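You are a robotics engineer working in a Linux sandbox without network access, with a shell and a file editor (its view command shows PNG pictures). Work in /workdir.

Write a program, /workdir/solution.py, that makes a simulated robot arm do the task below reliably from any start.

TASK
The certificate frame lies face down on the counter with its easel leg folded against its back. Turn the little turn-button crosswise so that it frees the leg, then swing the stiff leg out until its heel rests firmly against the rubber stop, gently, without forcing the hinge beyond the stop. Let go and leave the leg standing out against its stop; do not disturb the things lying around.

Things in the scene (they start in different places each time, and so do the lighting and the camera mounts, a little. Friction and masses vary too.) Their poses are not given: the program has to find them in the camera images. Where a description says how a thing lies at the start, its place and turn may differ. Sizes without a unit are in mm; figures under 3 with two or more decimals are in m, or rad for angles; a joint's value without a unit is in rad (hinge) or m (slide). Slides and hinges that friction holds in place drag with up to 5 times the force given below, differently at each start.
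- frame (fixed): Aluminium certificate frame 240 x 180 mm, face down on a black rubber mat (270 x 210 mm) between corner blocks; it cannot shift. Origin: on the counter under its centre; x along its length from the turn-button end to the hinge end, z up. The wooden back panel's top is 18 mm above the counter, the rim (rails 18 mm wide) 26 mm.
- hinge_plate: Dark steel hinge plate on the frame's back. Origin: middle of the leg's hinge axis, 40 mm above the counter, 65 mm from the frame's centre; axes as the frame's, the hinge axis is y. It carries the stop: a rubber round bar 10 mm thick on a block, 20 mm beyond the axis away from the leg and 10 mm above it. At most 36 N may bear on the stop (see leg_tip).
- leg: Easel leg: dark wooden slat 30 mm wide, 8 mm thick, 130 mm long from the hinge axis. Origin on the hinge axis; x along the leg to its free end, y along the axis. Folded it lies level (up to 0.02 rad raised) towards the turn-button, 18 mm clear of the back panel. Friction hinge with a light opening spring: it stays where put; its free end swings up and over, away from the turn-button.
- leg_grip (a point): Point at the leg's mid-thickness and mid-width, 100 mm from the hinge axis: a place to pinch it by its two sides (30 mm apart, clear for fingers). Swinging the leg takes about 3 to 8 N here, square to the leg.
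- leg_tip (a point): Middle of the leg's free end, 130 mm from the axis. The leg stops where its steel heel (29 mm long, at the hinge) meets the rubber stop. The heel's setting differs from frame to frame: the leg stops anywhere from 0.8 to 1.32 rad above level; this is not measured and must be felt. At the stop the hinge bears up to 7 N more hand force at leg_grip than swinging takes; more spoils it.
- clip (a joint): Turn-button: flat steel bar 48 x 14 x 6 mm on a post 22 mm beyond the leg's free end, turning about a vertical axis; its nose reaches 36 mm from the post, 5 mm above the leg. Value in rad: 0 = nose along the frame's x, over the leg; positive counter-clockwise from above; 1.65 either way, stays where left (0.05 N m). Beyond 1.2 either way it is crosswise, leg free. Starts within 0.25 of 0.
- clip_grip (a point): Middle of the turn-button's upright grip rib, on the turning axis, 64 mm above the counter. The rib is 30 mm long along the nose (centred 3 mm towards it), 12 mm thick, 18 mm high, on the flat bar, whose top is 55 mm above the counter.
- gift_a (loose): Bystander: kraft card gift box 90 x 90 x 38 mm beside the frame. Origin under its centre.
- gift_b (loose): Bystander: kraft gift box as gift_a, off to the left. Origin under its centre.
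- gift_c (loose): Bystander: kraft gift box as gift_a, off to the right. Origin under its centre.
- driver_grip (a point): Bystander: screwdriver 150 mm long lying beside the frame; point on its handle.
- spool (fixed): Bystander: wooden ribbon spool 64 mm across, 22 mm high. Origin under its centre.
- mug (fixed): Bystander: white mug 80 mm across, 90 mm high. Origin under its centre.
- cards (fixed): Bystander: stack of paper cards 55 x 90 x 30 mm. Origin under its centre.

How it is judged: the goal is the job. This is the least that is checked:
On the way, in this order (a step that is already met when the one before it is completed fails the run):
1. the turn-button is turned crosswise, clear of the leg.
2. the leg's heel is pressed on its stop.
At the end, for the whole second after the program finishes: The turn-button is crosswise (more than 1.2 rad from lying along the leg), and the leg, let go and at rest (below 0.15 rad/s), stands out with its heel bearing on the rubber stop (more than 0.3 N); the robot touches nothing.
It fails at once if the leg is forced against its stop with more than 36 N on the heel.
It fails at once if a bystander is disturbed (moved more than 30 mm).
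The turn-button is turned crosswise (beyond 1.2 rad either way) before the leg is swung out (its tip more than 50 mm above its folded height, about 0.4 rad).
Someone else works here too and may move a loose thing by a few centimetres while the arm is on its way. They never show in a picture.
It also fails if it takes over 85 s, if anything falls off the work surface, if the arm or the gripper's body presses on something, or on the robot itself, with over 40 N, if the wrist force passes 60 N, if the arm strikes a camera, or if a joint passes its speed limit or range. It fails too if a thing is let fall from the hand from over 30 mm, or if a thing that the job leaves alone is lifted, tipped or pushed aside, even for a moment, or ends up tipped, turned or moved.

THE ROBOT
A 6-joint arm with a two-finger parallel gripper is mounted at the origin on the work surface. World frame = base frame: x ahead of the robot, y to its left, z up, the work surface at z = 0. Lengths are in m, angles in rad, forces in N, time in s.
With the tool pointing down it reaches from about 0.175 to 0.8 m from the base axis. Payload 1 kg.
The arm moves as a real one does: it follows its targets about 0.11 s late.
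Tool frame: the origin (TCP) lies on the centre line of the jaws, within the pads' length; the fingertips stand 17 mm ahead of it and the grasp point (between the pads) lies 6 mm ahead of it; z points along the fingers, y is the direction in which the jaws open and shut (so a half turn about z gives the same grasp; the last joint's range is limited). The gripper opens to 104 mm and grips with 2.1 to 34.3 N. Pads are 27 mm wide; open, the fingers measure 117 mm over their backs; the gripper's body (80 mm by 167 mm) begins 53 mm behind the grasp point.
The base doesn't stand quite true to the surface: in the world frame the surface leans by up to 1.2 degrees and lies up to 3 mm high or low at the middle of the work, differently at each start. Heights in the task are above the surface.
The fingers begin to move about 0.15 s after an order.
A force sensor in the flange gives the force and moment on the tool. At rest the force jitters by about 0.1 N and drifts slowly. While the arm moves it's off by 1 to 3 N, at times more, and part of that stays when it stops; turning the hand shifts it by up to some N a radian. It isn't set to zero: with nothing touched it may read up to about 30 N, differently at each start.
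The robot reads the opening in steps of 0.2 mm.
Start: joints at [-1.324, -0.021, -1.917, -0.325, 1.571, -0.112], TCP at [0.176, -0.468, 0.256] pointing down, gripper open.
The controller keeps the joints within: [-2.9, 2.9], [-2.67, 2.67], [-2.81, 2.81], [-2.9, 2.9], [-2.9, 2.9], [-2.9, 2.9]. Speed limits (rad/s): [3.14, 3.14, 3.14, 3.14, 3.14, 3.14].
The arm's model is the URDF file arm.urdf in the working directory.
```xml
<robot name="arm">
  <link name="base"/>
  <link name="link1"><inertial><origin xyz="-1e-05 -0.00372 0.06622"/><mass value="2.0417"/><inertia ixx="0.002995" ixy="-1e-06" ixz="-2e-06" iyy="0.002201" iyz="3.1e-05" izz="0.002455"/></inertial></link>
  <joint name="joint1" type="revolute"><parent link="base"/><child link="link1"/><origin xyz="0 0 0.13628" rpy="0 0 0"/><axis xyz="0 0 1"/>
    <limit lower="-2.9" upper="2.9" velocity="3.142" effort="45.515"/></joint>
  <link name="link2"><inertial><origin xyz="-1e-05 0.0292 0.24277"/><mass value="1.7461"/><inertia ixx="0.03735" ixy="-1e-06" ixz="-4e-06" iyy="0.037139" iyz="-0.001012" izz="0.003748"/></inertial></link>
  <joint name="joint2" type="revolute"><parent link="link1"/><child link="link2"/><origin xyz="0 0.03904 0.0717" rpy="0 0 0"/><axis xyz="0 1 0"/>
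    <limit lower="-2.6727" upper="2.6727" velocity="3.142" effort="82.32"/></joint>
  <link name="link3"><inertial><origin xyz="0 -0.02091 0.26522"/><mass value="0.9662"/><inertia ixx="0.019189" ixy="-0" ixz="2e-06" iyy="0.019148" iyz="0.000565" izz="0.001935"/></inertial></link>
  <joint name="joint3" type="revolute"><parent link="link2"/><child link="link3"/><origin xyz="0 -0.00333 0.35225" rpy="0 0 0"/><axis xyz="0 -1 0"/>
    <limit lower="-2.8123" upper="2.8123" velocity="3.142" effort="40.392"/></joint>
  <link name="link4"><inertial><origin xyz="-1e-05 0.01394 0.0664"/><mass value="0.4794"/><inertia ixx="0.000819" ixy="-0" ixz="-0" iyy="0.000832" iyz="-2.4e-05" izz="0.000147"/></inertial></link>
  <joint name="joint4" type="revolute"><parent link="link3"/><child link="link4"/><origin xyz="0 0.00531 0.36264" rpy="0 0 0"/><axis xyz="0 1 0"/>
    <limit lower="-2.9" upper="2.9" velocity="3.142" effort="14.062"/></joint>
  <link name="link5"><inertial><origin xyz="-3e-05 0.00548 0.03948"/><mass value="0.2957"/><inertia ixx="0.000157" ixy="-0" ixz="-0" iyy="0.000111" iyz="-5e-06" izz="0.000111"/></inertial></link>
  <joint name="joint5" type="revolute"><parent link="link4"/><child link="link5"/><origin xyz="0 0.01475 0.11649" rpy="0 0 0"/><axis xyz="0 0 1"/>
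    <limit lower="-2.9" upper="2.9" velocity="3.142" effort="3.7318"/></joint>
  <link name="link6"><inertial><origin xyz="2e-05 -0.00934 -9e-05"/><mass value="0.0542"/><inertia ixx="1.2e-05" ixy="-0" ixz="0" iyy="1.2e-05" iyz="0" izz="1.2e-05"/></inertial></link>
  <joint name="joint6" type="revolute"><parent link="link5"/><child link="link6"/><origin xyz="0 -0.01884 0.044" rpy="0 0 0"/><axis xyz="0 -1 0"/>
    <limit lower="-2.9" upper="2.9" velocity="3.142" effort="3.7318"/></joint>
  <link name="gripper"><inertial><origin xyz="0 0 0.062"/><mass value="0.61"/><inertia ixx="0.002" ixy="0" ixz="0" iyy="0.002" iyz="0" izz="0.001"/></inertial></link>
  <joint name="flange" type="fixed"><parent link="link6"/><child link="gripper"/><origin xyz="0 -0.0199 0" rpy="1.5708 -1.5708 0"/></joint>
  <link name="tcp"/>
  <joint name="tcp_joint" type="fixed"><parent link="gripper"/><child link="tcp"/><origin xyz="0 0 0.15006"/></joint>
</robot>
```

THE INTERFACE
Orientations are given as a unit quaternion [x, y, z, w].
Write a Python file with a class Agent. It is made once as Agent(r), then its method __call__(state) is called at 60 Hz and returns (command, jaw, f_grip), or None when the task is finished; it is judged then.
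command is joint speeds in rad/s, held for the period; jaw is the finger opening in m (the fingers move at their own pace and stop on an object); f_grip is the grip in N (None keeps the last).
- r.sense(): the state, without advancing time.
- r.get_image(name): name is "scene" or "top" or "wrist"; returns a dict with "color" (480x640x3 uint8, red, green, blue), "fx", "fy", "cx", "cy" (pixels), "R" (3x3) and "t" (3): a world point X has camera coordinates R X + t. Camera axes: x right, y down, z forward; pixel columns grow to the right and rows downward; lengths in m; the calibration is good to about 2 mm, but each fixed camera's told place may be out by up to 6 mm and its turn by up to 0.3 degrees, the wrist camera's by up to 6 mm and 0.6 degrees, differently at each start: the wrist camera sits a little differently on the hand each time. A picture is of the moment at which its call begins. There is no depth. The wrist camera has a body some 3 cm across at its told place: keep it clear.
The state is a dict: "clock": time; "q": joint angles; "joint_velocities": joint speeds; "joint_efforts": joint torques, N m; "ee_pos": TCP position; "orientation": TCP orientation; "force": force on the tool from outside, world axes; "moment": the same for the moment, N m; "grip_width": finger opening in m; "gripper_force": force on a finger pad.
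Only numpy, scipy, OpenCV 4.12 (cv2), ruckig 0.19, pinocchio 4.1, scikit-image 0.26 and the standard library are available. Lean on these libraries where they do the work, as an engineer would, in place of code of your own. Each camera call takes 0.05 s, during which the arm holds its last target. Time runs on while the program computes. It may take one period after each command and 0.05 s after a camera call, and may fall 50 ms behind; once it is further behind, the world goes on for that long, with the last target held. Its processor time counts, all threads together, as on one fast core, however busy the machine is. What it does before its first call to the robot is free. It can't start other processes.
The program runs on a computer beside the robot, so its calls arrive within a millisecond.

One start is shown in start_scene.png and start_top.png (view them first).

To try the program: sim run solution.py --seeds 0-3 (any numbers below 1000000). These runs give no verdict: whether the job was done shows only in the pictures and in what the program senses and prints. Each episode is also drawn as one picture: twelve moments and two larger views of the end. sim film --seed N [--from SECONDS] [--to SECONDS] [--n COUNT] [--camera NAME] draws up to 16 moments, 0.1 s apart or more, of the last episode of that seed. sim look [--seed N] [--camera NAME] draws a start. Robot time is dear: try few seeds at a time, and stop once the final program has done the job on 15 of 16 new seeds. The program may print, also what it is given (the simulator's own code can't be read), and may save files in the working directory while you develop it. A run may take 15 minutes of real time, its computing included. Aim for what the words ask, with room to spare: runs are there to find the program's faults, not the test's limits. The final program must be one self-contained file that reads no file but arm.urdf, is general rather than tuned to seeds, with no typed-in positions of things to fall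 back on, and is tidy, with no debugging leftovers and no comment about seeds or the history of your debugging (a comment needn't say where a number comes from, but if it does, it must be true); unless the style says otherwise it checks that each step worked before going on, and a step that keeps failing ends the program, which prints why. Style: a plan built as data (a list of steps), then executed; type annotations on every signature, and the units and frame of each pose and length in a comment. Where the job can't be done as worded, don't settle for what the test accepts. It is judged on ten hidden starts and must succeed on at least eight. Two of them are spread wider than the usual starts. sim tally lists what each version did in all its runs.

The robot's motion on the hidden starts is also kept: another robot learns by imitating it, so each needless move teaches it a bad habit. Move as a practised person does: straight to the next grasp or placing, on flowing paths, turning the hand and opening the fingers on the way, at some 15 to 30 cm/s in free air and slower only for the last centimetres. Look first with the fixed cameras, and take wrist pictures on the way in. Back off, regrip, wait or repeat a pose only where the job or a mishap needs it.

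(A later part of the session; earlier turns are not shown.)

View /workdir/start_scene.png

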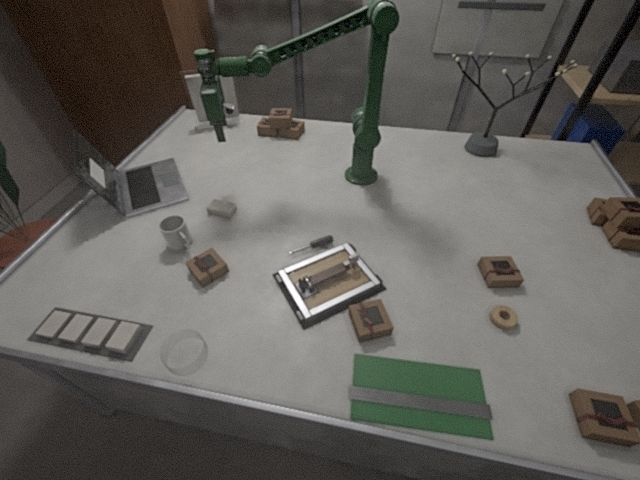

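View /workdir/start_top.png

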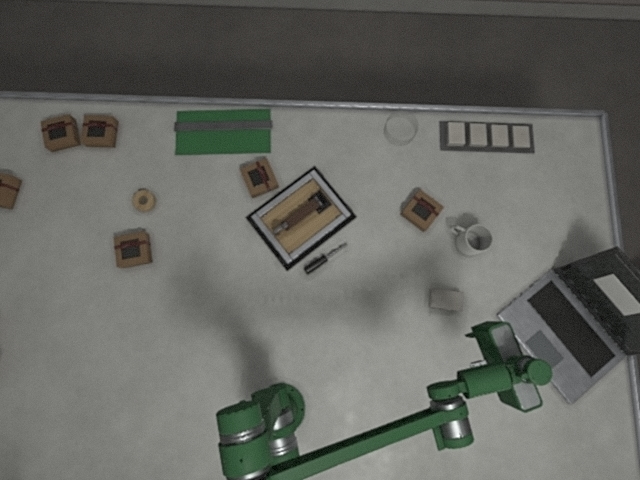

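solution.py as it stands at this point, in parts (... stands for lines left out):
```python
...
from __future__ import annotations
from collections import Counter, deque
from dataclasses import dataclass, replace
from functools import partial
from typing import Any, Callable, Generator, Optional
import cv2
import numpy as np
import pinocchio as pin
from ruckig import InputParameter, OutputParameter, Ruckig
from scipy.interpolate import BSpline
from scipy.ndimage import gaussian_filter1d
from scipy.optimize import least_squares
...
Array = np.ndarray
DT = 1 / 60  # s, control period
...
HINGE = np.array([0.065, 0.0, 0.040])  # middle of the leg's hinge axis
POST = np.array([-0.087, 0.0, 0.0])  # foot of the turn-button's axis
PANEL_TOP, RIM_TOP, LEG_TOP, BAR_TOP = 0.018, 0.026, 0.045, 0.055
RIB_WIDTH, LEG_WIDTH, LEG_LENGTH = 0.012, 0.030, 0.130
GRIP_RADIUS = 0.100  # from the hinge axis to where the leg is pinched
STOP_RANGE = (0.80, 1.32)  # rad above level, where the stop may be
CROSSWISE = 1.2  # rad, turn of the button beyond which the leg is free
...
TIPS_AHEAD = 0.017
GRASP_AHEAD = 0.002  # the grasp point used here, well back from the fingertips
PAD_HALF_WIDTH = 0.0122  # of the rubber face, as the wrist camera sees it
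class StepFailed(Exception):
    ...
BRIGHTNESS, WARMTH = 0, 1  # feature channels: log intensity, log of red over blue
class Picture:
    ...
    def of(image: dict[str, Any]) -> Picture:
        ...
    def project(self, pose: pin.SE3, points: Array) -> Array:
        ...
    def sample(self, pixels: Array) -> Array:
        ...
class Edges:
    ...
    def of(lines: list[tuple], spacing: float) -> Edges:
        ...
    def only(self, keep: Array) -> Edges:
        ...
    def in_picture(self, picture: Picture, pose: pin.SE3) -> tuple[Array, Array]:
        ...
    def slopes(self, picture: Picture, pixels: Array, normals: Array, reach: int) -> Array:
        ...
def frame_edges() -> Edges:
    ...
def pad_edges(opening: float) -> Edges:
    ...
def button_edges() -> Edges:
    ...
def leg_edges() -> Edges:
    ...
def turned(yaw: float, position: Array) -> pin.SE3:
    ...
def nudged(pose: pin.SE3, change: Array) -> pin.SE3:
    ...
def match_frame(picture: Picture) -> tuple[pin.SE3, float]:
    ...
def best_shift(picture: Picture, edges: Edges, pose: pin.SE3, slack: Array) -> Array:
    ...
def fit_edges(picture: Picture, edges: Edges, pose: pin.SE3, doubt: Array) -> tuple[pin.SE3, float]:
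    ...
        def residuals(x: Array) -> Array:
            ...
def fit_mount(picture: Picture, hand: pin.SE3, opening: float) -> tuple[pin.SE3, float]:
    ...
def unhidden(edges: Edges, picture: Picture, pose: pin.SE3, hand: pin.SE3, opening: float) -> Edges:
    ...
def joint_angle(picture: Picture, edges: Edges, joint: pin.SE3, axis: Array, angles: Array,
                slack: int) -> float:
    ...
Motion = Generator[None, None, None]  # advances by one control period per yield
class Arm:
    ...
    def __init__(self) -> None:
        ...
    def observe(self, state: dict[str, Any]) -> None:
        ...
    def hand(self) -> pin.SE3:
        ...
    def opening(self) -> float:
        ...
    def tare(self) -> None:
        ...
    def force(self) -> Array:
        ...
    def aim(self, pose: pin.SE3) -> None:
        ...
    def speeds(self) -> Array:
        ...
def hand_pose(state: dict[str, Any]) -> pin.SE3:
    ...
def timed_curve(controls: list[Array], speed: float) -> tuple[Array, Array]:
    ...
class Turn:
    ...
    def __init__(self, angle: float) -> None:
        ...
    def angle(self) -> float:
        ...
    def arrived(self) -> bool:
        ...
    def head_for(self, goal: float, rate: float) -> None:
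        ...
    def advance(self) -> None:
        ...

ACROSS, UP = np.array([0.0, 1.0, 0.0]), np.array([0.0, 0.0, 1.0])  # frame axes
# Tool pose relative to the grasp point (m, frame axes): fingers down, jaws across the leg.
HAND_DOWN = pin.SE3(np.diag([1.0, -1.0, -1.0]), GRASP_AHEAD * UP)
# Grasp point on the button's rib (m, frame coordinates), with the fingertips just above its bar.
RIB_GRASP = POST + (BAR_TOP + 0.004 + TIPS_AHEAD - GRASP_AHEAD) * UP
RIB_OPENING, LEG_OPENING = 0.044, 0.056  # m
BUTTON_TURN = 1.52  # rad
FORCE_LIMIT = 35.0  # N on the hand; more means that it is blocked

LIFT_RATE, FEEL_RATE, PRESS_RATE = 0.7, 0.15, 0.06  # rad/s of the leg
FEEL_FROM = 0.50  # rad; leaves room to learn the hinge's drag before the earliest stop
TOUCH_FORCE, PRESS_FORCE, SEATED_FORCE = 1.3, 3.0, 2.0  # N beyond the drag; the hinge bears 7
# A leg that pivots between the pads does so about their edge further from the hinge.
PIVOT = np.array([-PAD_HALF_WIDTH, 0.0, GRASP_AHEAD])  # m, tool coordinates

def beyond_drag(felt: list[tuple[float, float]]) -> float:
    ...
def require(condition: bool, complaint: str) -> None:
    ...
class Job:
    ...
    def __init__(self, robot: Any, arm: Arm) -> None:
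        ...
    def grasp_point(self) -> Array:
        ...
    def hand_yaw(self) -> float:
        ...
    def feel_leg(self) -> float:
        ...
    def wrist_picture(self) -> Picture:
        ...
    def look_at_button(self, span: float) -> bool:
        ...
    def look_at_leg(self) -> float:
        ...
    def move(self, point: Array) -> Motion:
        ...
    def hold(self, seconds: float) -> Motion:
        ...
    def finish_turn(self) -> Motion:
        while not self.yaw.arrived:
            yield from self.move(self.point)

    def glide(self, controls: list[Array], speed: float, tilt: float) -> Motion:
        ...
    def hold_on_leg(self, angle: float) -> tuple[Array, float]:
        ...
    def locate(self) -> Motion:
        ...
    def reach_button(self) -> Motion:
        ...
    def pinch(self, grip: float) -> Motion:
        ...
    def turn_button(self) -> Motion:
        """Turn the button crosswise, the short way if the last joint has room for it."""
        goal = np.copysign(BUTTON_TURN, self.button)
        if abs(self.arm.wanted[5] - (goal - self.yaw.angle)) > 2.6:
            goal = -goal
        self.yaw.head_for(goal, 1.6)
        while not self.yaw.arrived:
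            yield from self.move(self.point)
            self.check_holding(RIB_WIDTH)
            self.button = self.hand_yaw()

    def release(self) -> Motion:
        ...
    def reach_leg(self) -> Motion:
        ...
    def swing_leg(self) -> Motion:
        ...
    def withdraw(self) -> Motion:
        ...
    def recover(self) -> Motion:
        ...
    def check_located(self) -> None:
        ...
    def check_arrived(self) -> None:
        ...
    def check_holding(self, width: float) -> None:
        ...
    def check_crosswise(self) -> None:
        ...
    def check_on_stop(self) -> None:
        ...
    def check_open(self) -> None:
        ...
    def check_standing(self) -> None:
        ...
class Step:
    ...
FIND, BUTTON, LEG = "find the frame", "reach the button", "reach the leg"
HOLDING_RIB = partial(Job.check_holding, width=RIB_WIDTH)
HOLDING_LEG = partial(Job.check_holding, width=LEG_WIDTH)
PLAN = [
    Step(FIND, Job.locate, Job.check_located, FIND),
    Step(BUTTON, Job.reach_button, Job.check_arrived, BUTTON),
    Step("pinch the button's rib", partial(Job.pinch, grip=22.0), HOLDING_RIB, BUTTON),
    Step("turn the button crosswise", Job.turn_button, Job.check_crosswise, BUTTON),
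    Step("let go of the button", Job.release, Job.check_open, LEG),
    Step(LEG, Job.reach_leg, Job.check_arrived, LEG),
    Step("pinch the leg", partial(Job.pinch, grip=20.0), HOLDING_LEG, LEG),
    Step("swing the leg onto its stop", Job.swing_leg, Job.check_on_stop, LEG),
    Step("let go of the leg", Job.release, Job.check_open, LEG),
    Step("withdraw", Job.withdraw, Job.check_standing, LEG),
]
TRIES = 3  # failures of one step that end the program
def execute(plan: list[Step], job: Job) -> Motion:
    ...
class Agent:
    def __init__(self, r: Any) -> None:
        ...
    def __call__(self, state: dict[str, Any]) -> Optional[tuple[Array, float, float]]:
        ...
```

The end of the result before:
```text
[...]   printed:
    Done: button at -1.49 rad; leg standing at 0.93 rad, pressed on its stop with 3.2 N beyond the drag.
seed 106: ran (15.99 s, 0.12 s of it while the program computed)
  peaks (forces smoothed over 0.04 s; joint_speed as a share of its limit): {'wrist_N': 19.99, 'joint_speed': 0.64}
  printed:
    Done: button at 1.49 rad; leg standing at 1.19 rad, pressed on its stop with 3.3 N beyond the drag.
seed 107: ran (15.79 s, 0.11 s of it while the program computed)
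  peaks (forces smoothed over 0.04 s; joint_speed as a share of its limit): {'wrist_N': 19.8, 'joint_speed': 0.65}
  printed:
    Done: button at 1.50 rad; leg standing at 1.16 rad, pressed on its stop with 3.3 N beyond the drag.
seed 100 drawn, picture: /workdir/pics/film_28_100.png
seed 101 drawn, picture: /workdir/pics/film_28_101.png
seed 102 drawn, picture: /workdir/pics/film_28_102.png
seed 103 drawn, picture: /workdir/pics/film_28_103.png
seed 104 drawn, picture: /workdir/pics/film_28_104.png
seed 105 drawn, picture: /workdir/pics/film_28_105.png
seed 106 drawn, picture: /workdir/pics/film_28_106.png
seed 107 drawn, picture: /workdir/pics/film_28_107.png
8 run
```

```bash
cd /workdir; cat > dev/ends.py <<'E'
import sys,glob,cv2
I=[cv2.resize(cv2.imread(f)[675:],None,fx=.8,fy=.8) for f in sorted(glob.glob(sys.argv[1]))]
cv2.imwrite('z3.png',cv2.vconcat([cv2.hconcat(I[i:i+2]) for i in range(0,len(I),2)]))
E
python dev/ends.py 'pics/film_28_*'; cat solution.py dev/logger.py > dev/try5.py; sim run dev/try5.py --seeds 106,107; python dev/plot.py 2
```

View /workdir/z3.png

View /workdir/z.png

```text
seed 106: ran (17.21 s, 0.09 s of it while the program computed)
  peaks (forces smoothed over 0.04 s; joint_speed as a share of its limit): {'wrist_N': 20.41, 'joint_speed': 0.64}
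  printed:
    Done: button at 1.49 rad; leg standing at 1.19 rad, pressed on its stop with 3.5 N beyond the drag.
seed 107: ran (16.97 s, 0.06 s of it while the program computed)
  peaks (forces smoothed over 0.04 s; joint_speed as a share of its limit): {'wrist_N': 19.81, 'joint_speed': 0.65}
  printed:
    Done: button at 1.50 rad; leg standing at 1.15 rad, pressed on its stop with 3.3 N beyond the drag.
seed 106 drawn, picture: /workdir/pics/film_30_106.png
seed 107 drawn, picture: /workdir/pics/film_30_107.png
2 run
```

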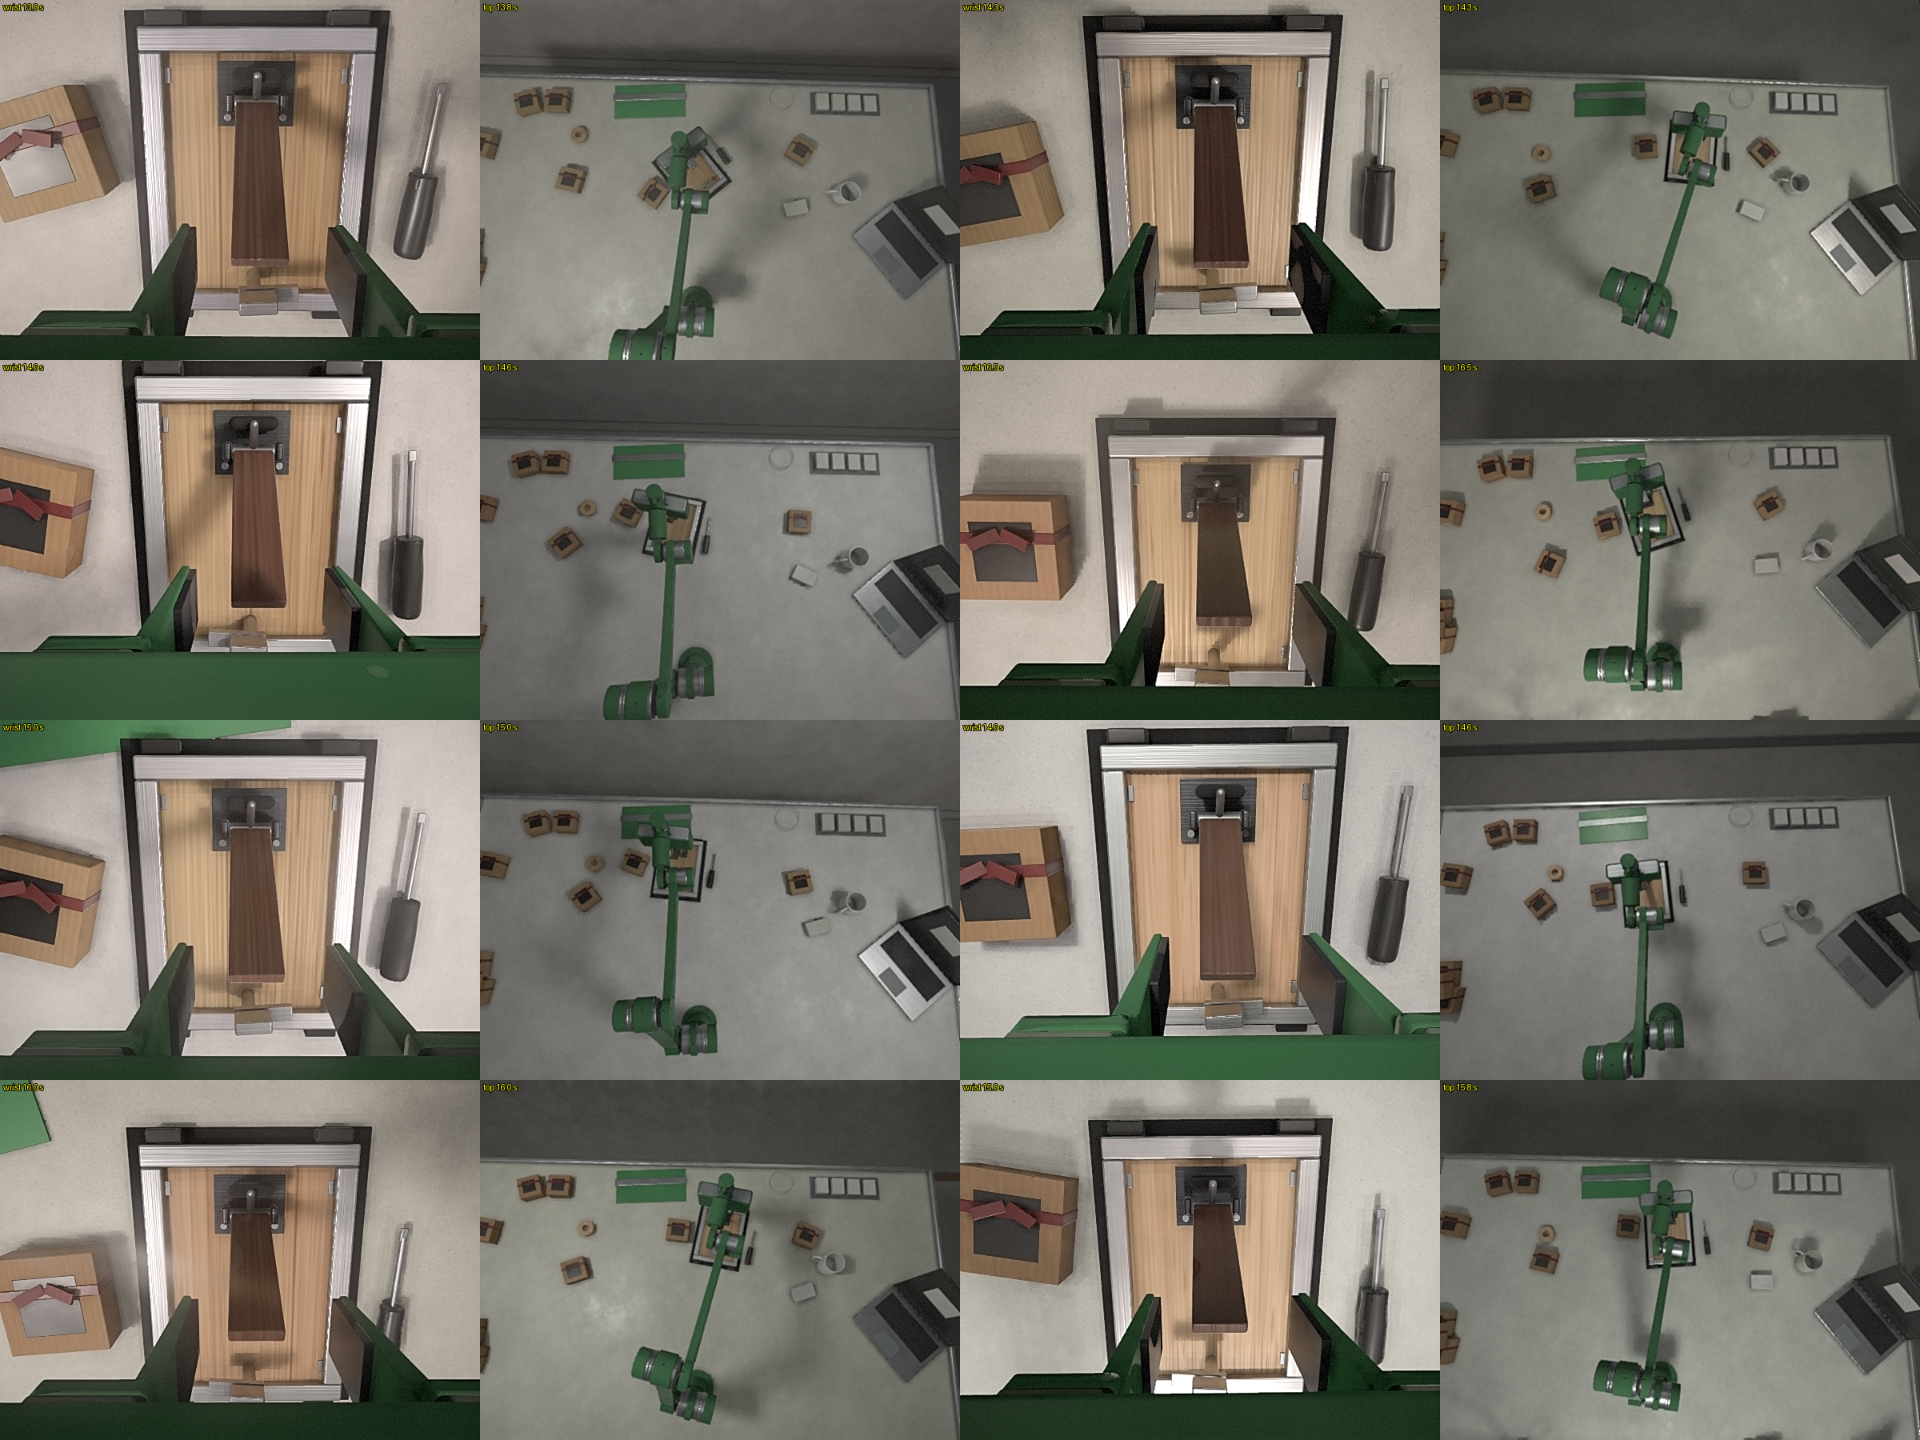

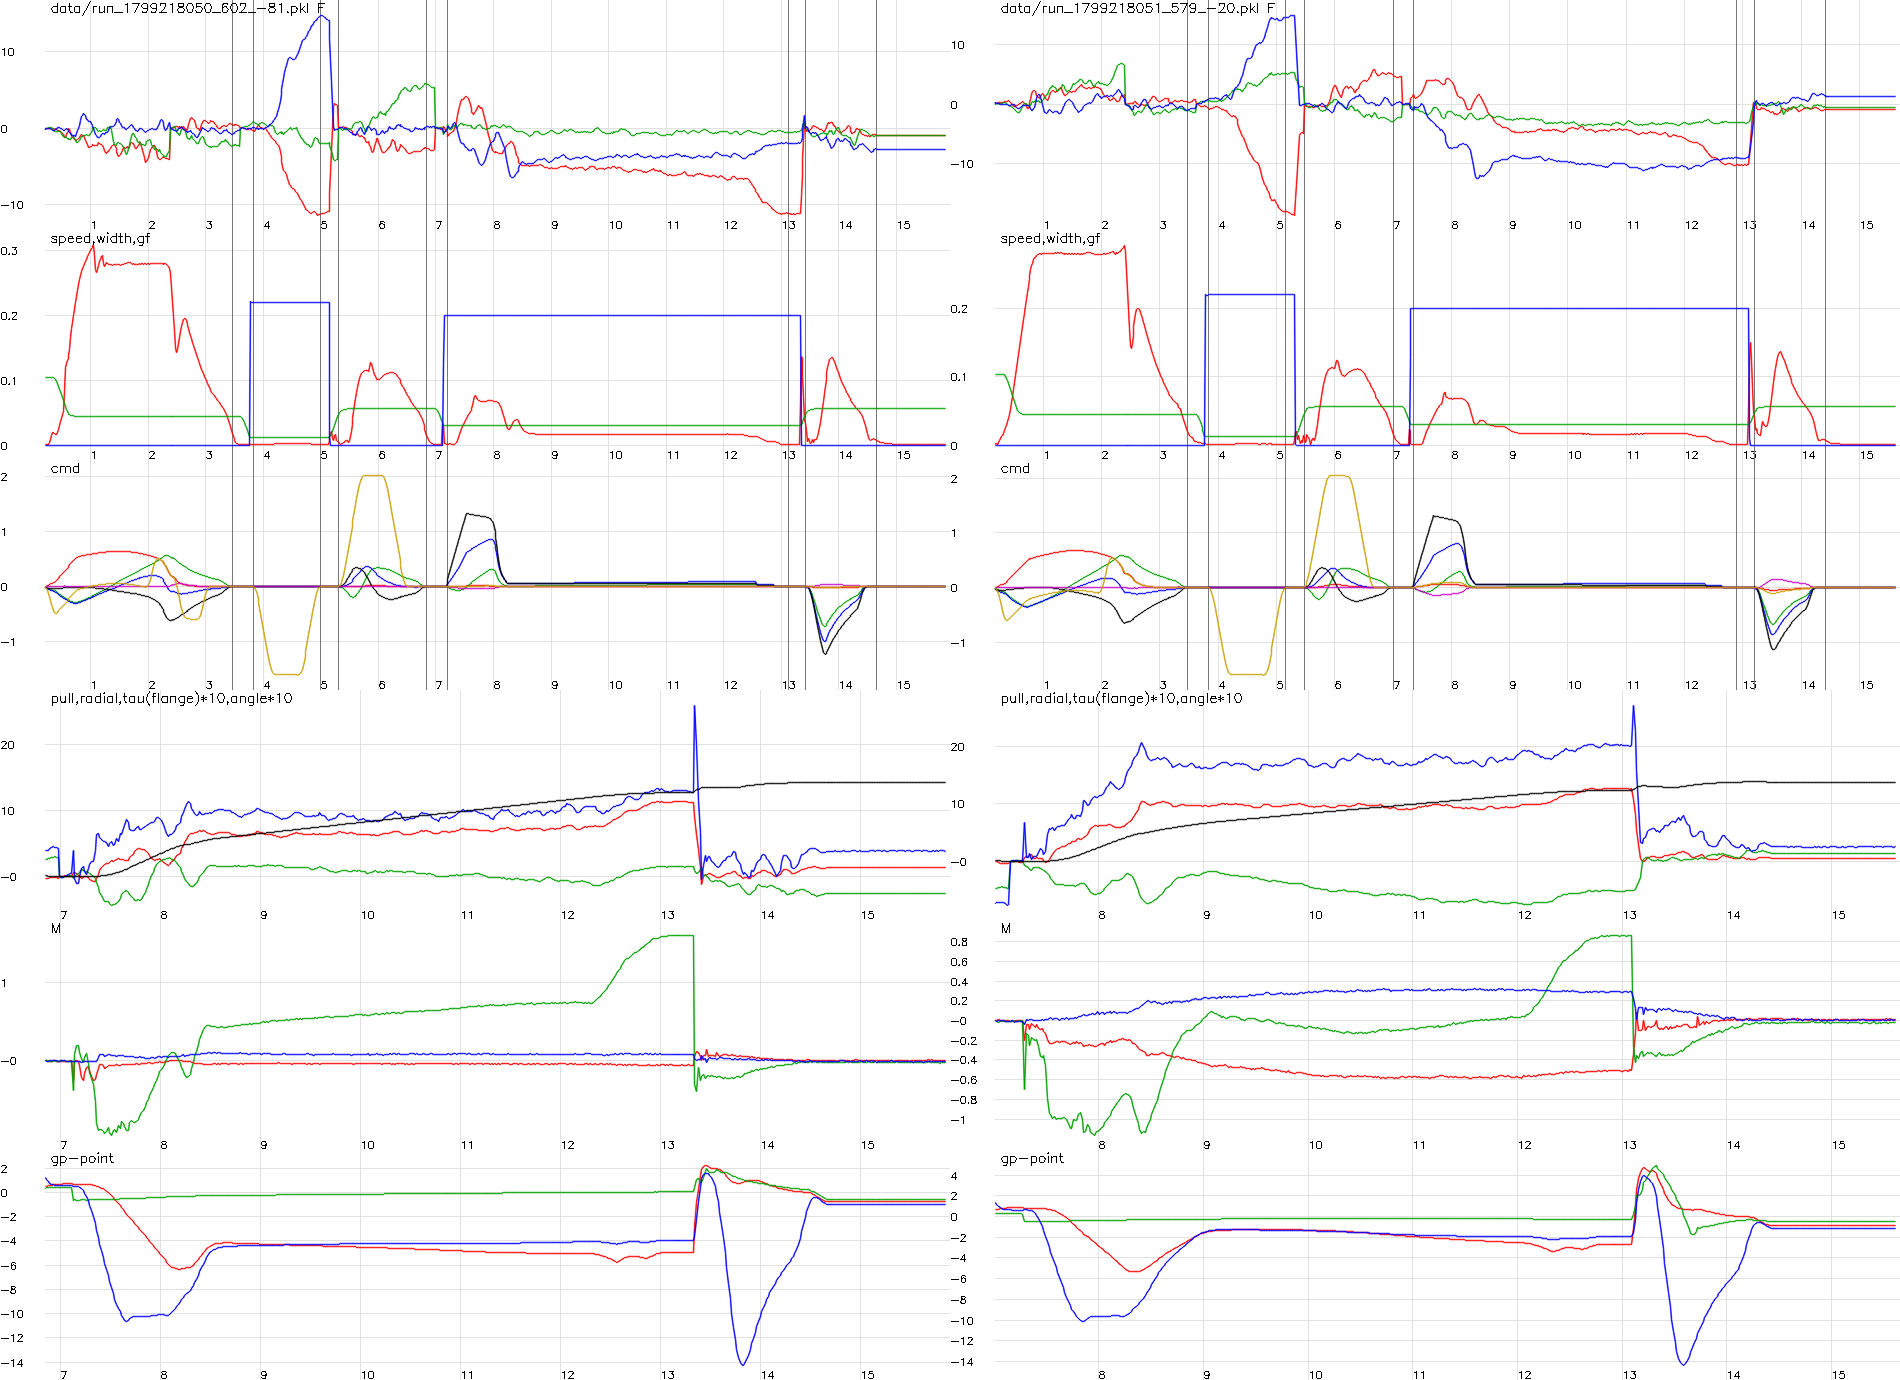

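```bash
cd /workdir; python - <<'E'
s=open('solution.py').read()
def rep(a,b):
    global s
    assert s.count(a)==1,(s.count(a),a)
    s=s.replace(a,b)
rep('''        while not self.yaw.arrived:
            yield from self.move(self.point)
            self.check_holding(RIB_WIDTH)''','''        while not self.yaw.arrived:
            force = self.frame.rotation.T @ self.arm.force()  # N, frame axes
            yield from self.move(self.point + COMPLIANCE * DT * force)
            self.check_holding(RIB_WIDTH)''')
rep('''BUTTON_TURN = 1.52  # rad
''','''BUTTON_TURN = 1.52  # rad
COMPLIANCE = 0.0006  # m/s per N; lets the hand find the button's axis as it turns
''')
open('solution.py','w').write(s)
E
cat solution.py dev/logger.py > dev/try6.py; sim run dev/try6.py --seeds 106,107; python dev/plot.py 2
```

View /workdir/z.png

```text
seed 106: ran (17.22 s)
  peaks (forces smoothed over 0.04 s; joint_speed as a share of its limit): {'wrist_N': 13.61, 'joint_speed': 0.64}
  printed:
    Done: button at 1.49 rad; leg standing at 1.18 rad, pressed on its stop with 3.6 N beyond the drag.
seed 107: ran (16.94 s, 0.06 s of it while the program computed)
  peaks (forces smoothed over 0.04 s; joint_speed as a share of its limit): {'wrist_N': 13.08, 'joint_speed': 0.65}
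  printed:
    Done: button at 1.49 rad; leg standing at 1.15 rad, pressed on its stop with 3.5 N beyond the drag.
seed 106 drawn, picture: /workdir/pics/film_32_106.png
seed 107 drawn, picture: /workdir/pics/film_32_107.png
2 run
```

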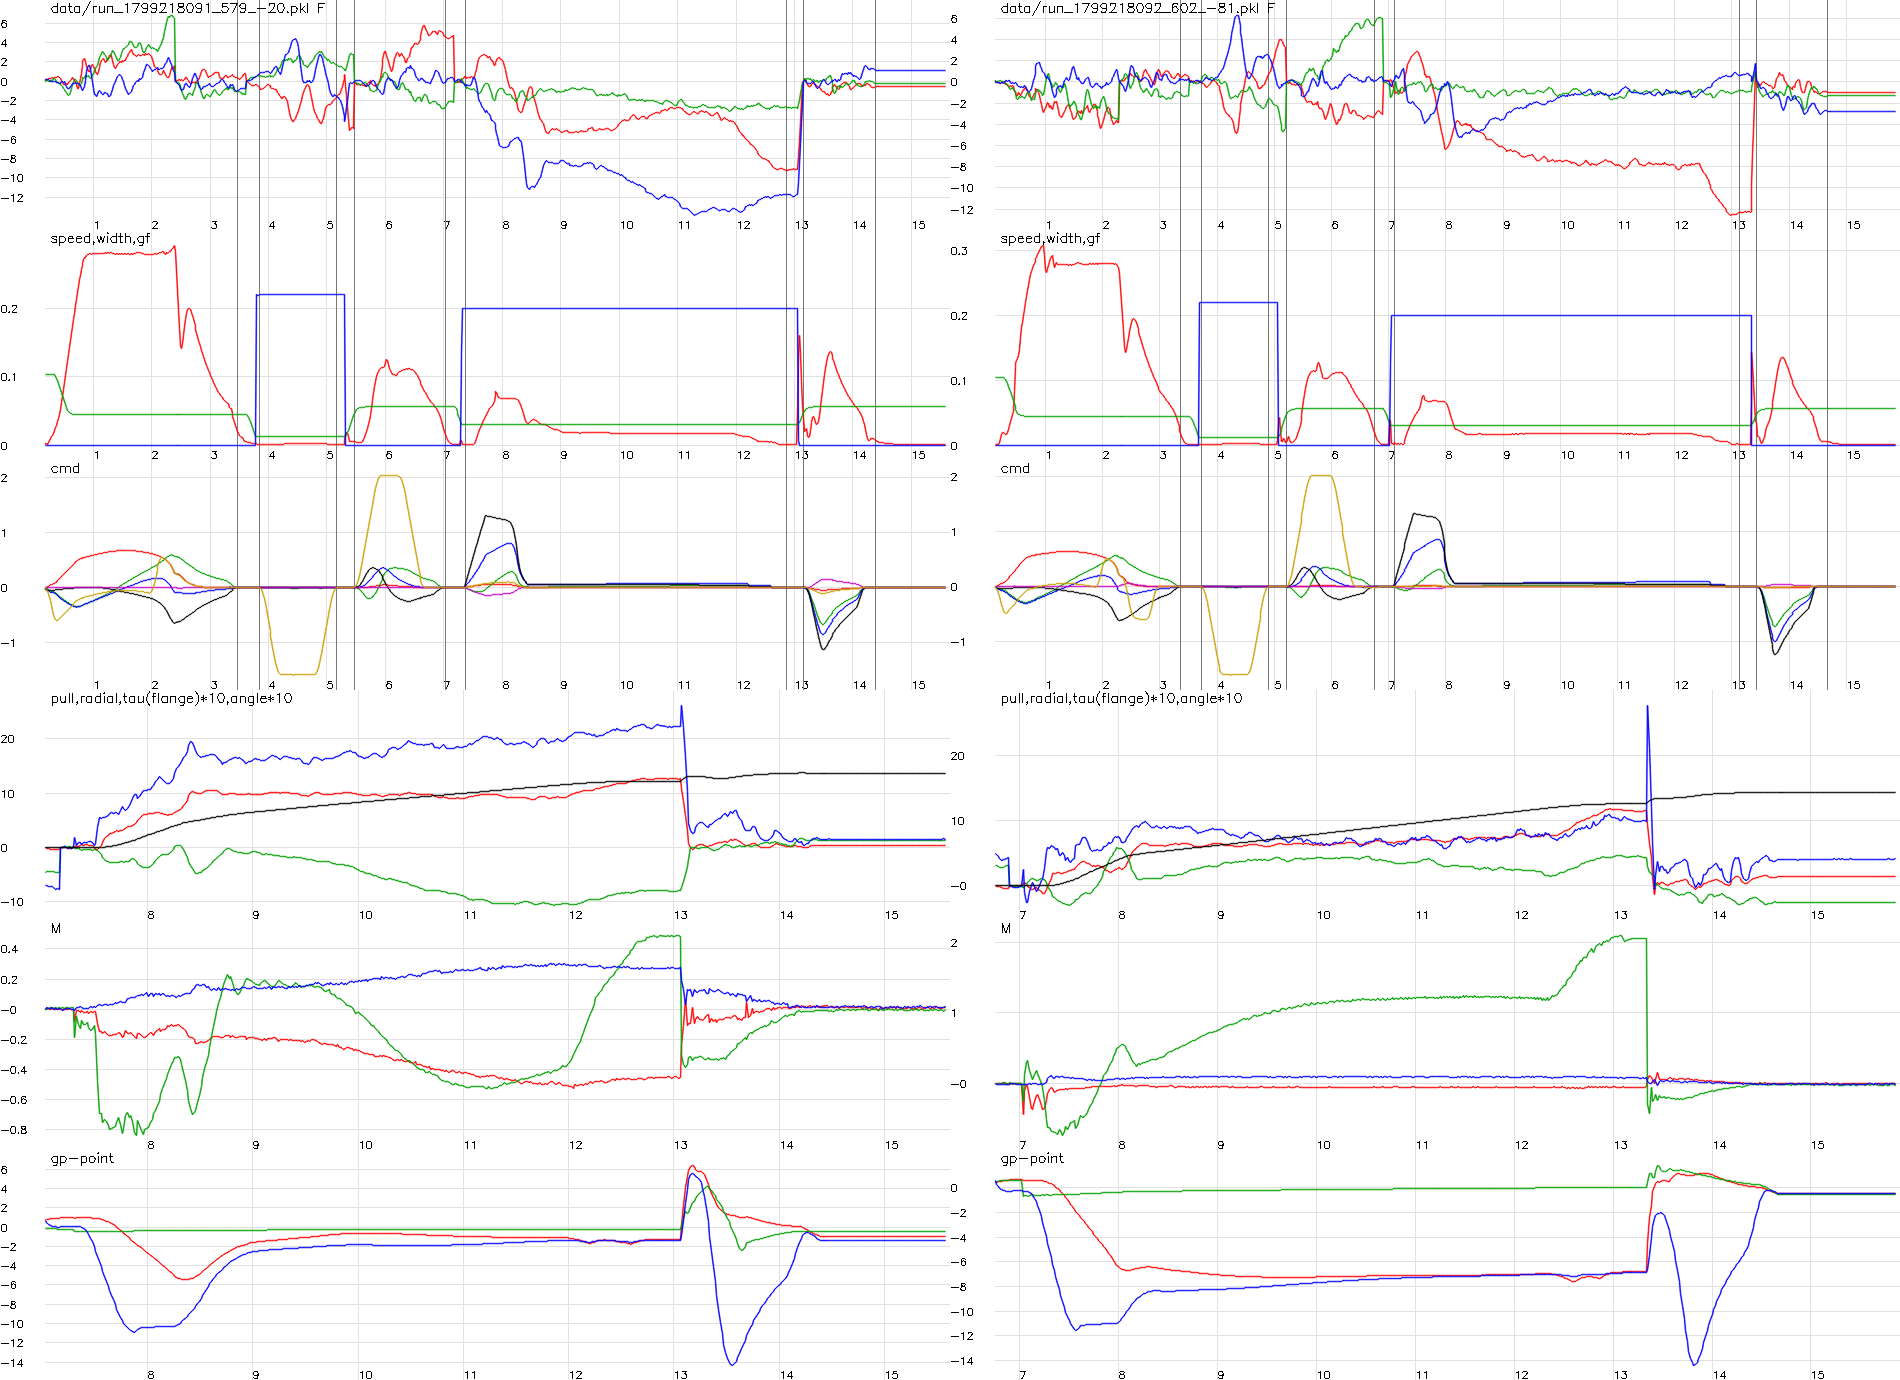

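```bash
cd /workdir; sim run solution.py --seeds 200-212 | grep -v peaks_ ; sim run solution.py --seeds 503,504,526; ls pics | grep film | sort -t_ -k2 -n | tail -16
```

```text
seed 200: ran (15.72 s, 0.06 s of it while the program computed)
  peaks (forces smoothed over 0.04 s; joint_speed as a share of its limit): {'wrist_N': 19.68, 'joint_speed': 0.64}
  printed:
    Done: button at 1.49 rad; leg standing at 1.06 rad, pressed on its stop with 3.5 N beyond the drag.
seed 201: ran (17.13 s, 0.15 s of it while the program computed)
  peaks (forces smoothed over 0.04 s; joint_speed as a share of its limit): {'wrist_N': 11.97, 'joint_speed': 0.64}
  printed:
    Done: button at 1.49 rad; leg standing at 1.28 rad, pressed on its stop with 3.4 N beyond the drag.
seed 202: ran (15.82 s, 0.19 s of it while the program computed)
  peaks (forces smoothed over 0.04 s; joint_speed as a share of its limit): {'wrist_N': 12.85, 'joint_speed': 0.64}
  printed:
    Done: button at -1.49 rad; leg standing at 1.08 rad, pressed on its stop with 3.8 N beyond the drag.
seed 203: ran (15.3 s, 0.07 s of it while the program computed)
  peaks (forces smoothed over 0.04 s; joint_speed as a share of its limit): {'wrist_N': 12.94, 'joint_speed': 0.63}
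  printed:
    Done: button at -1.49 rad; leg standing at 1.04 rad, pressed on its stop with 3.5 N beyond the drag.
seed 204: ran (17.6 s, 0.12 s of it while the program computed)
  peaks (forces smoothed over 0.04 s; joint_speed as a share of its limit): {'wrist_N': 12.04, 'joint_speed': 0.65}
  printed:
    Done: button at -1.49 rad; leg standing at 1.35 rad, pressed on its stop with 3.9 N beyond the drag.
seed 205: ran (15.67 s, 0.06 s of it while the program computed)
  peaks (forces smoothed over 0.04 s; joint_speed as a share of its limit): {'wrist_N': 12.65, 'joint_speed': 0.65}
  printed:
    Done: button at -1.49 rad; leg standing at 1.14 rad, pressed on its stop with 3.5 N beyond the drag.
seed 206: ran (14.92 s, 0.09 s of it while the program computed)
  peaks (forces smoothed over 0.04 s; joint_speed as a share of its limit): {'wrist_N': 13.25, 'joint_speed': 0.66}
  printed:
    Done: button at 1.49 rad; leg standing at 0.94 rad, pressed on its stop with 3.6 N beyond the drag.
seed 207: ran (14.45 s, 0.15 s of it while the program computed)
  peaks (forces smoothed over 0.04 s; joint_speed as a share of its limit): {'wrist_N': 13.31, 'joint_speed': 0.65}
  printed:
    Done: button at 1.49 rad; leg standing at 0.94 rad, pressed on its stop with 3.6 N beyond the drag.
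seed 208: ran (14.62 s, 0.08 s of it while the program computed)
  peaks (forces smoothed over 0.04 s; joint_speed as a share of its limit): {'wrist_N': 11.68, 'joint_speed': 0.63}
  printed:
    Done: button at 1.49 rad; leg standing at 0.94 rad, pressed on its stop with 3.4 N beyond the drag.
seed 209: ran (14.79 s, 0.12 s of it while the program computed)
  peaks (forces smoothed over 0.04 s; joint_speed as a share of its limit): {'wrist_N': 12.08, 'joint_speed': 0.68}
  printed:
    Done: button at -1.49 rad; leg standing at 0.96 rad, pressed on its stop with 3.8 N beyond the drag.
seed 210: ran (15.71 s, 0.12 s of it while the program computed)
  peaks (forces smoothed over 0.04 s; joint_speed as a share of its limit): {'wrist_N': 13.54, 'joint_speed': 0.63}
  printed:
    Done: button at -1.49 rad; leg standing at 1.11 rad, pressed on its stop with 3.9 N beyond the drag.
seed 211: ran (14.22 s, 0.14 s of it while the program computed)
  peaks (forces smoothed over 0.04 s; joint_speed as a share of its limit): {'wrist_N': 13.14, 'joint_speed': 0.64}
  printed:
    Done: button at -1.49 rad; leg standing at 0.87 rad, pressed on its stop with 3.6 N beyond the drag.
seed 212: ran (14.4 s, 0.07 s of it while the program computed)
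  peaks (forces smoothed over 0.04 s; joint_speed as a share of its limit): {'wrist_N': 14.92, 'joint_speed': 0.62}
  printed:
    Done: button at -1.48 rad; leg standing at 0.92 rad, pressed on its stop with 3.8 N beyond the drag.
seed 200 drawn, picture: /workdir/pics/film_45_200.png
seed 201 drawn, picture: /workdir/pics/film_45_201.png
seed 202 drawn, picture: /workdir/pics/film_45_202.png
seed 203 drawn, picture: /workdir/pics/film_45_203.png
seed 204 drawn, picture: /workdir/pics/film_45_204.png
seed 205 drawn, picture: /workdir/pics/film_45_205.png
seed 206 drawn, picture: /workdir/pics/film_45_206.png
seed 207 drawn, picture: /workdir/pics/film_45_207.png
seed 208 drawn, picture: /workdir/pics/film_45_208.png
seed 209 drawn, picture: /workdir/pics/film_45_209.png
seed 210 drawn, picture: /workdir/pics/film_45_210.png
seed 211 drawn, picture: /workdir/pics/film_45_211.png
seed 212 drawn, picture: /workdir/pics/film_45_212.png
13 run
seed 503: ran (14.59 s, 0.06 s of it while the program computed)
  peaks (forces smoothed over 0.04 s; joint_speed as a share of its limit): {'wrist_N': 13.28, 'joint_speed': 0.65}
  printed:
    Done: button at 1.49 rad; leg standing at 0.95 rad, pressed on its stop with 3.5 N beyond the drag.
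seed 504: ran (13.28 s, 0.05 s of it while the program computed)
  peaks (forces smoothed over 0.04 s; joint_speed as a share of its limit): {'wrist_N': 12.8, 'joint_speed': 0.68}
  printed:
    Done: button at 1.49 rad; leg standing at 0.91 rad, pressed on its stop with 3.3 N beyond the drag.
seed 526: ran (16.41 s, 0.07 s of it while the program computed)
  peaks (forces smoothed over 0.04 s; joint_speed as a share of its limit): {'wrist_N': 12.42, 'joint_speed': 0.67}
  printed:
    Done: button at 1.49 rad; leg standing at 1.26 rad, pressed on its stop with 3.3 N beyond the drag.
seed 503 drawn, picture: /workdir/pics/film_48_503.png
seed 504 drawn, picture: /workdir/pics/film_48_504.png
seed 526 drawn, picture: /workdir/pics/film_48_526.png
3 run
film_45_200.png
film_45_201.png
film_45_202.png
film_45_203.png
film_45_204.png
film_45_205.png
film_45_206.png
film_45_207.png
film_45_208.png
film_45_209.png
film_45_210.png
film_45_211.png
film_45_212.png
film_48_503.png
film_48_504.png
film_48_526.png
```

```bash
cd /workdir; python - <<'E'
import glob,cv2
I=[cv2.resize(cv2.imread(f)[675:,:600],None,fx=.8,fy=.8) for f in sorted(glob.glob('pics/film_4[58]_*'))]
cv2.imwrite('z3.png',cv2.vconcat([cv2.hconcat(I[i:i+4]) for i in range(0,16,4)]))
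E
sim film --seed 200 --from 3 --to 15 --n 16 --camera wrist; sim tally solution.py; grep -n -i "seed\|debug\|pickle\|lambda" solution.py; awk 'length>105' solution.py
```

View /workdir/z3.png

```text
picture: /workdir/pics/part_1_200.png
version 1, dev/probe0.py: 6 runs, on seeds 0-5; peak wrist force 0 N, highest fall 0 mm, largest shift of a thing to be left alone 0 mm
version 2, dev/probe1.py: 3 runs, on seeds 0-2; peak wrist force 3 N, highest fall 0 mm, largest shift of a thing to be left alone 0 mm
version 3, dev/try1.py: 2 runs, on seeds 0-1; peak wrist force 17 N, highest fall 0 mm, largest shift of a thing to be left alone 0 mm
version 4, dev/try2.py: 2 runs, on seeds 2-3; peak wrist force 18 N, highest fall 0 mm, largest shift of a thing to be left alone 0 mm
version 5, dev/try3.py: 2 runs, on seeds 2-3; peak wrist force 16 N, highest fall 0 mm, largest shift of a thing to be left alone 0 mm
version 6, dev/try4.py: 4 runs, on seeds 2,4-6; peak wrist force 14 N, highest fall 0 mm, largest shift of a thing to be left alone 0 mm
version 7, dev/fault_test.py: 1 runs, on seeds 7; peak wrist force 14 N, highest fall 0 mm, largest shift of a thing to be left alone 0 mm
version 8, solution.py: 8 runs, on seeds 100-107; peak wrist force 20 N, highest fall 0 mm, largest shift of a thing to be left alone 0 mm
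version 9, dev/try5.py: 2 runs, on seeds 106-107; peak wrist force 20 N, highest fall 0 mm, largest shift of a thing to be left alone 0 mm
version 10, dev/try6.py: 2 runs, on seeds 106-107; peak wrist force 14 N, highest fall 0 mm, largest shift of a thing to be left alone 0 mm
version 11, solution.py as it stands: 16 runs, on seeds 200-212,503-504,526; peak wrist force 20 N, highest fall 0 mm, largest shift of a thing to be left alone 0 mm
```

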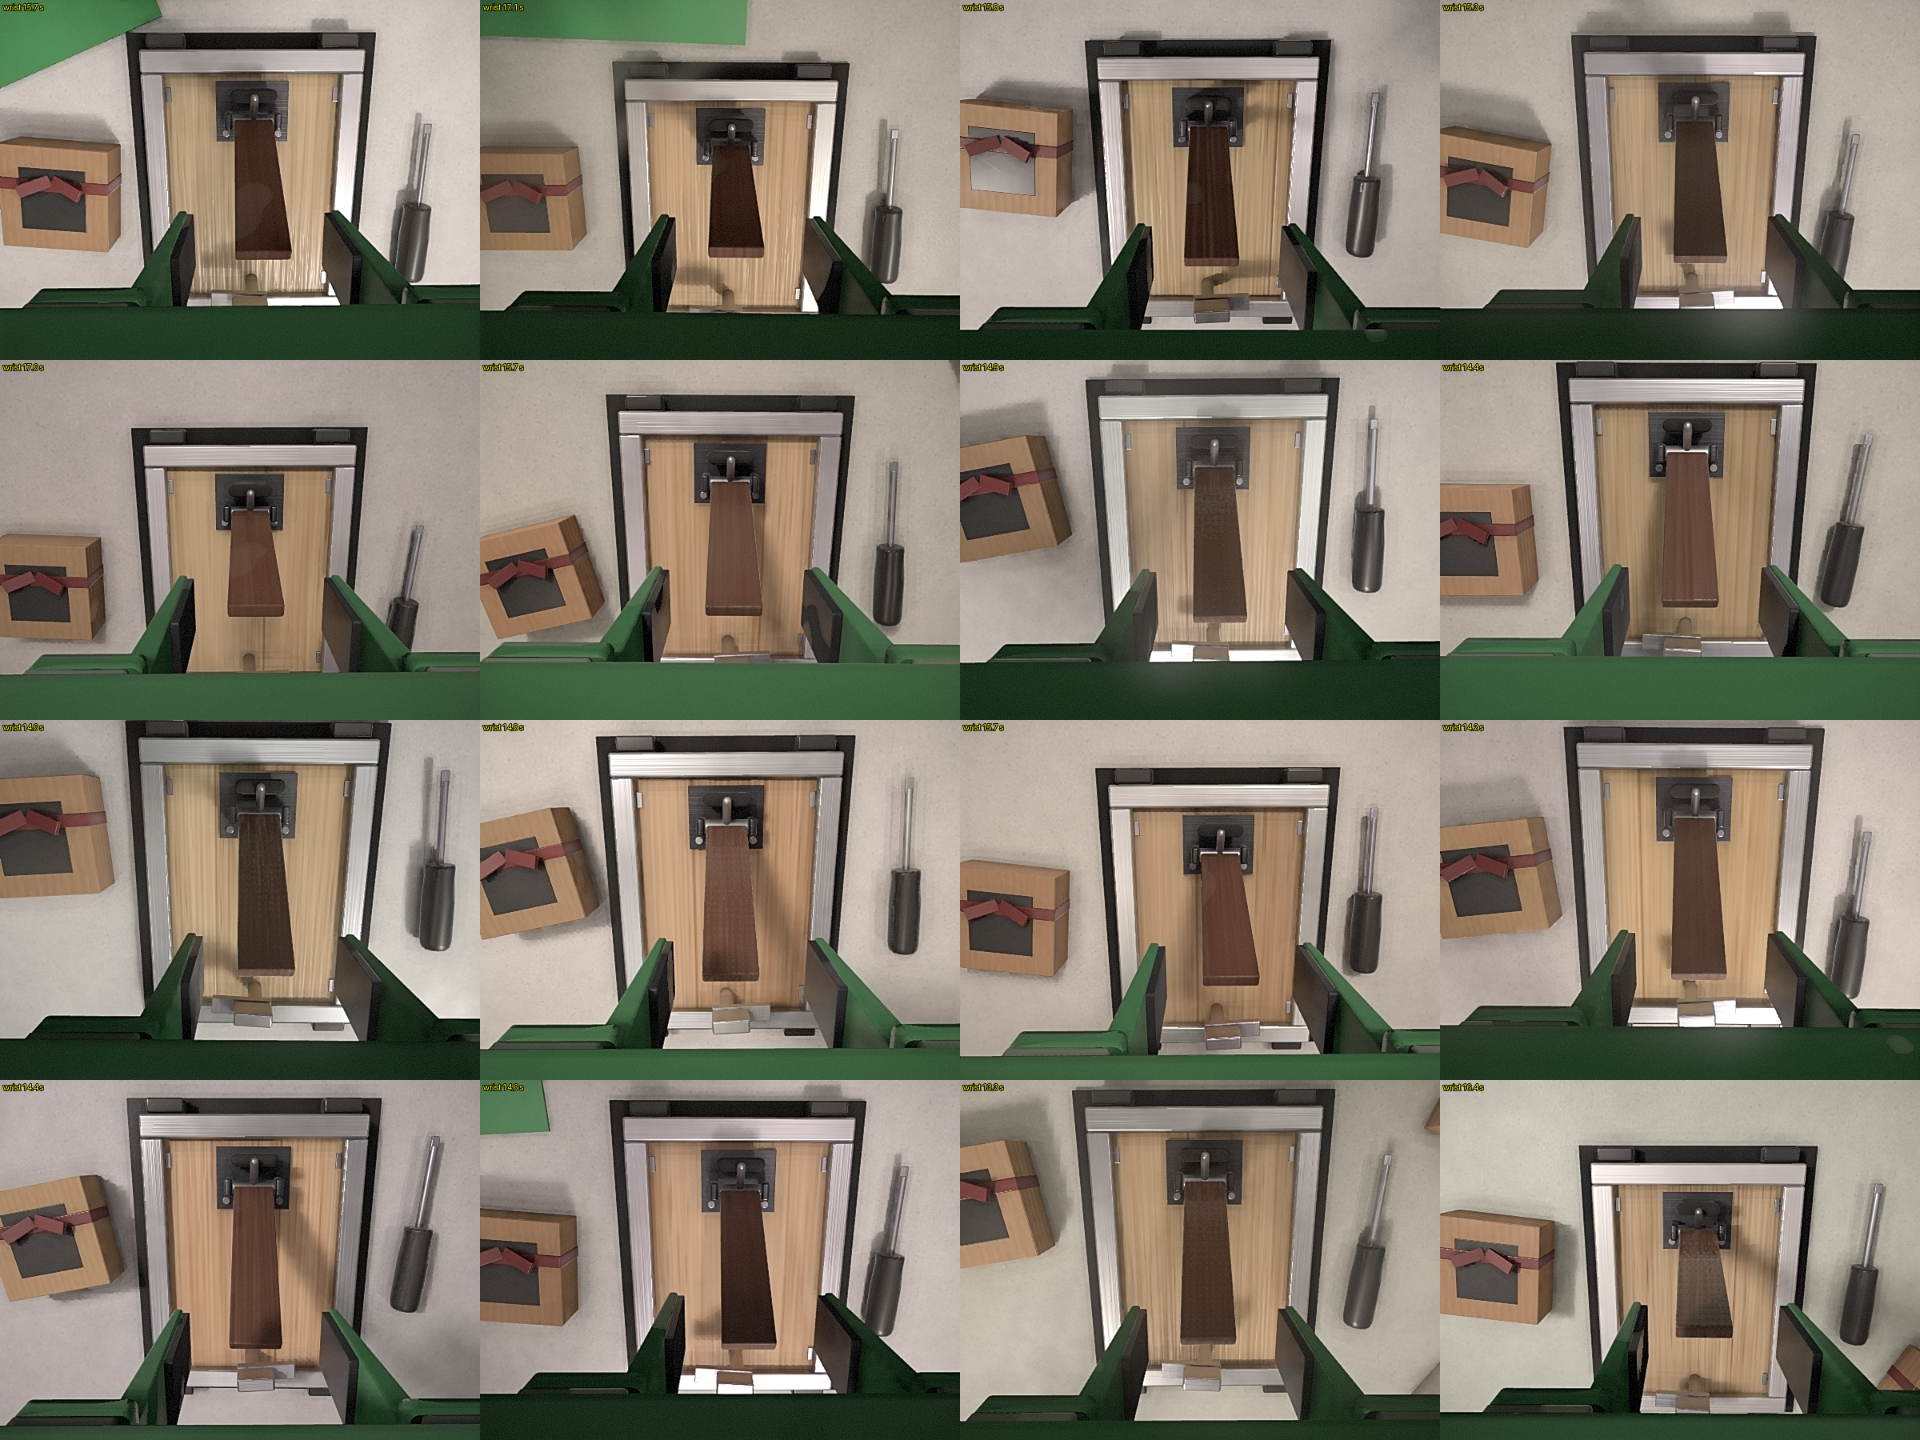

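View /workdir/pics/part_1_200.png

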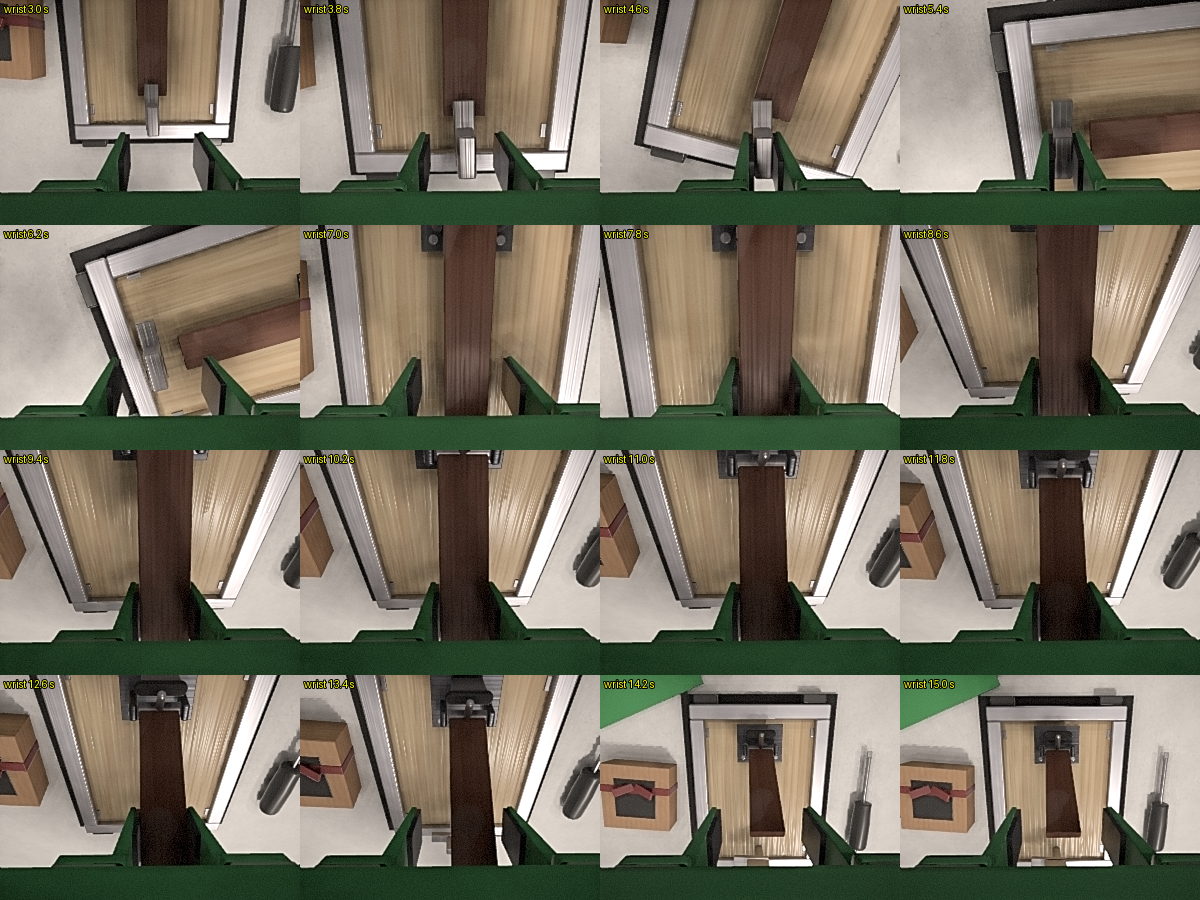

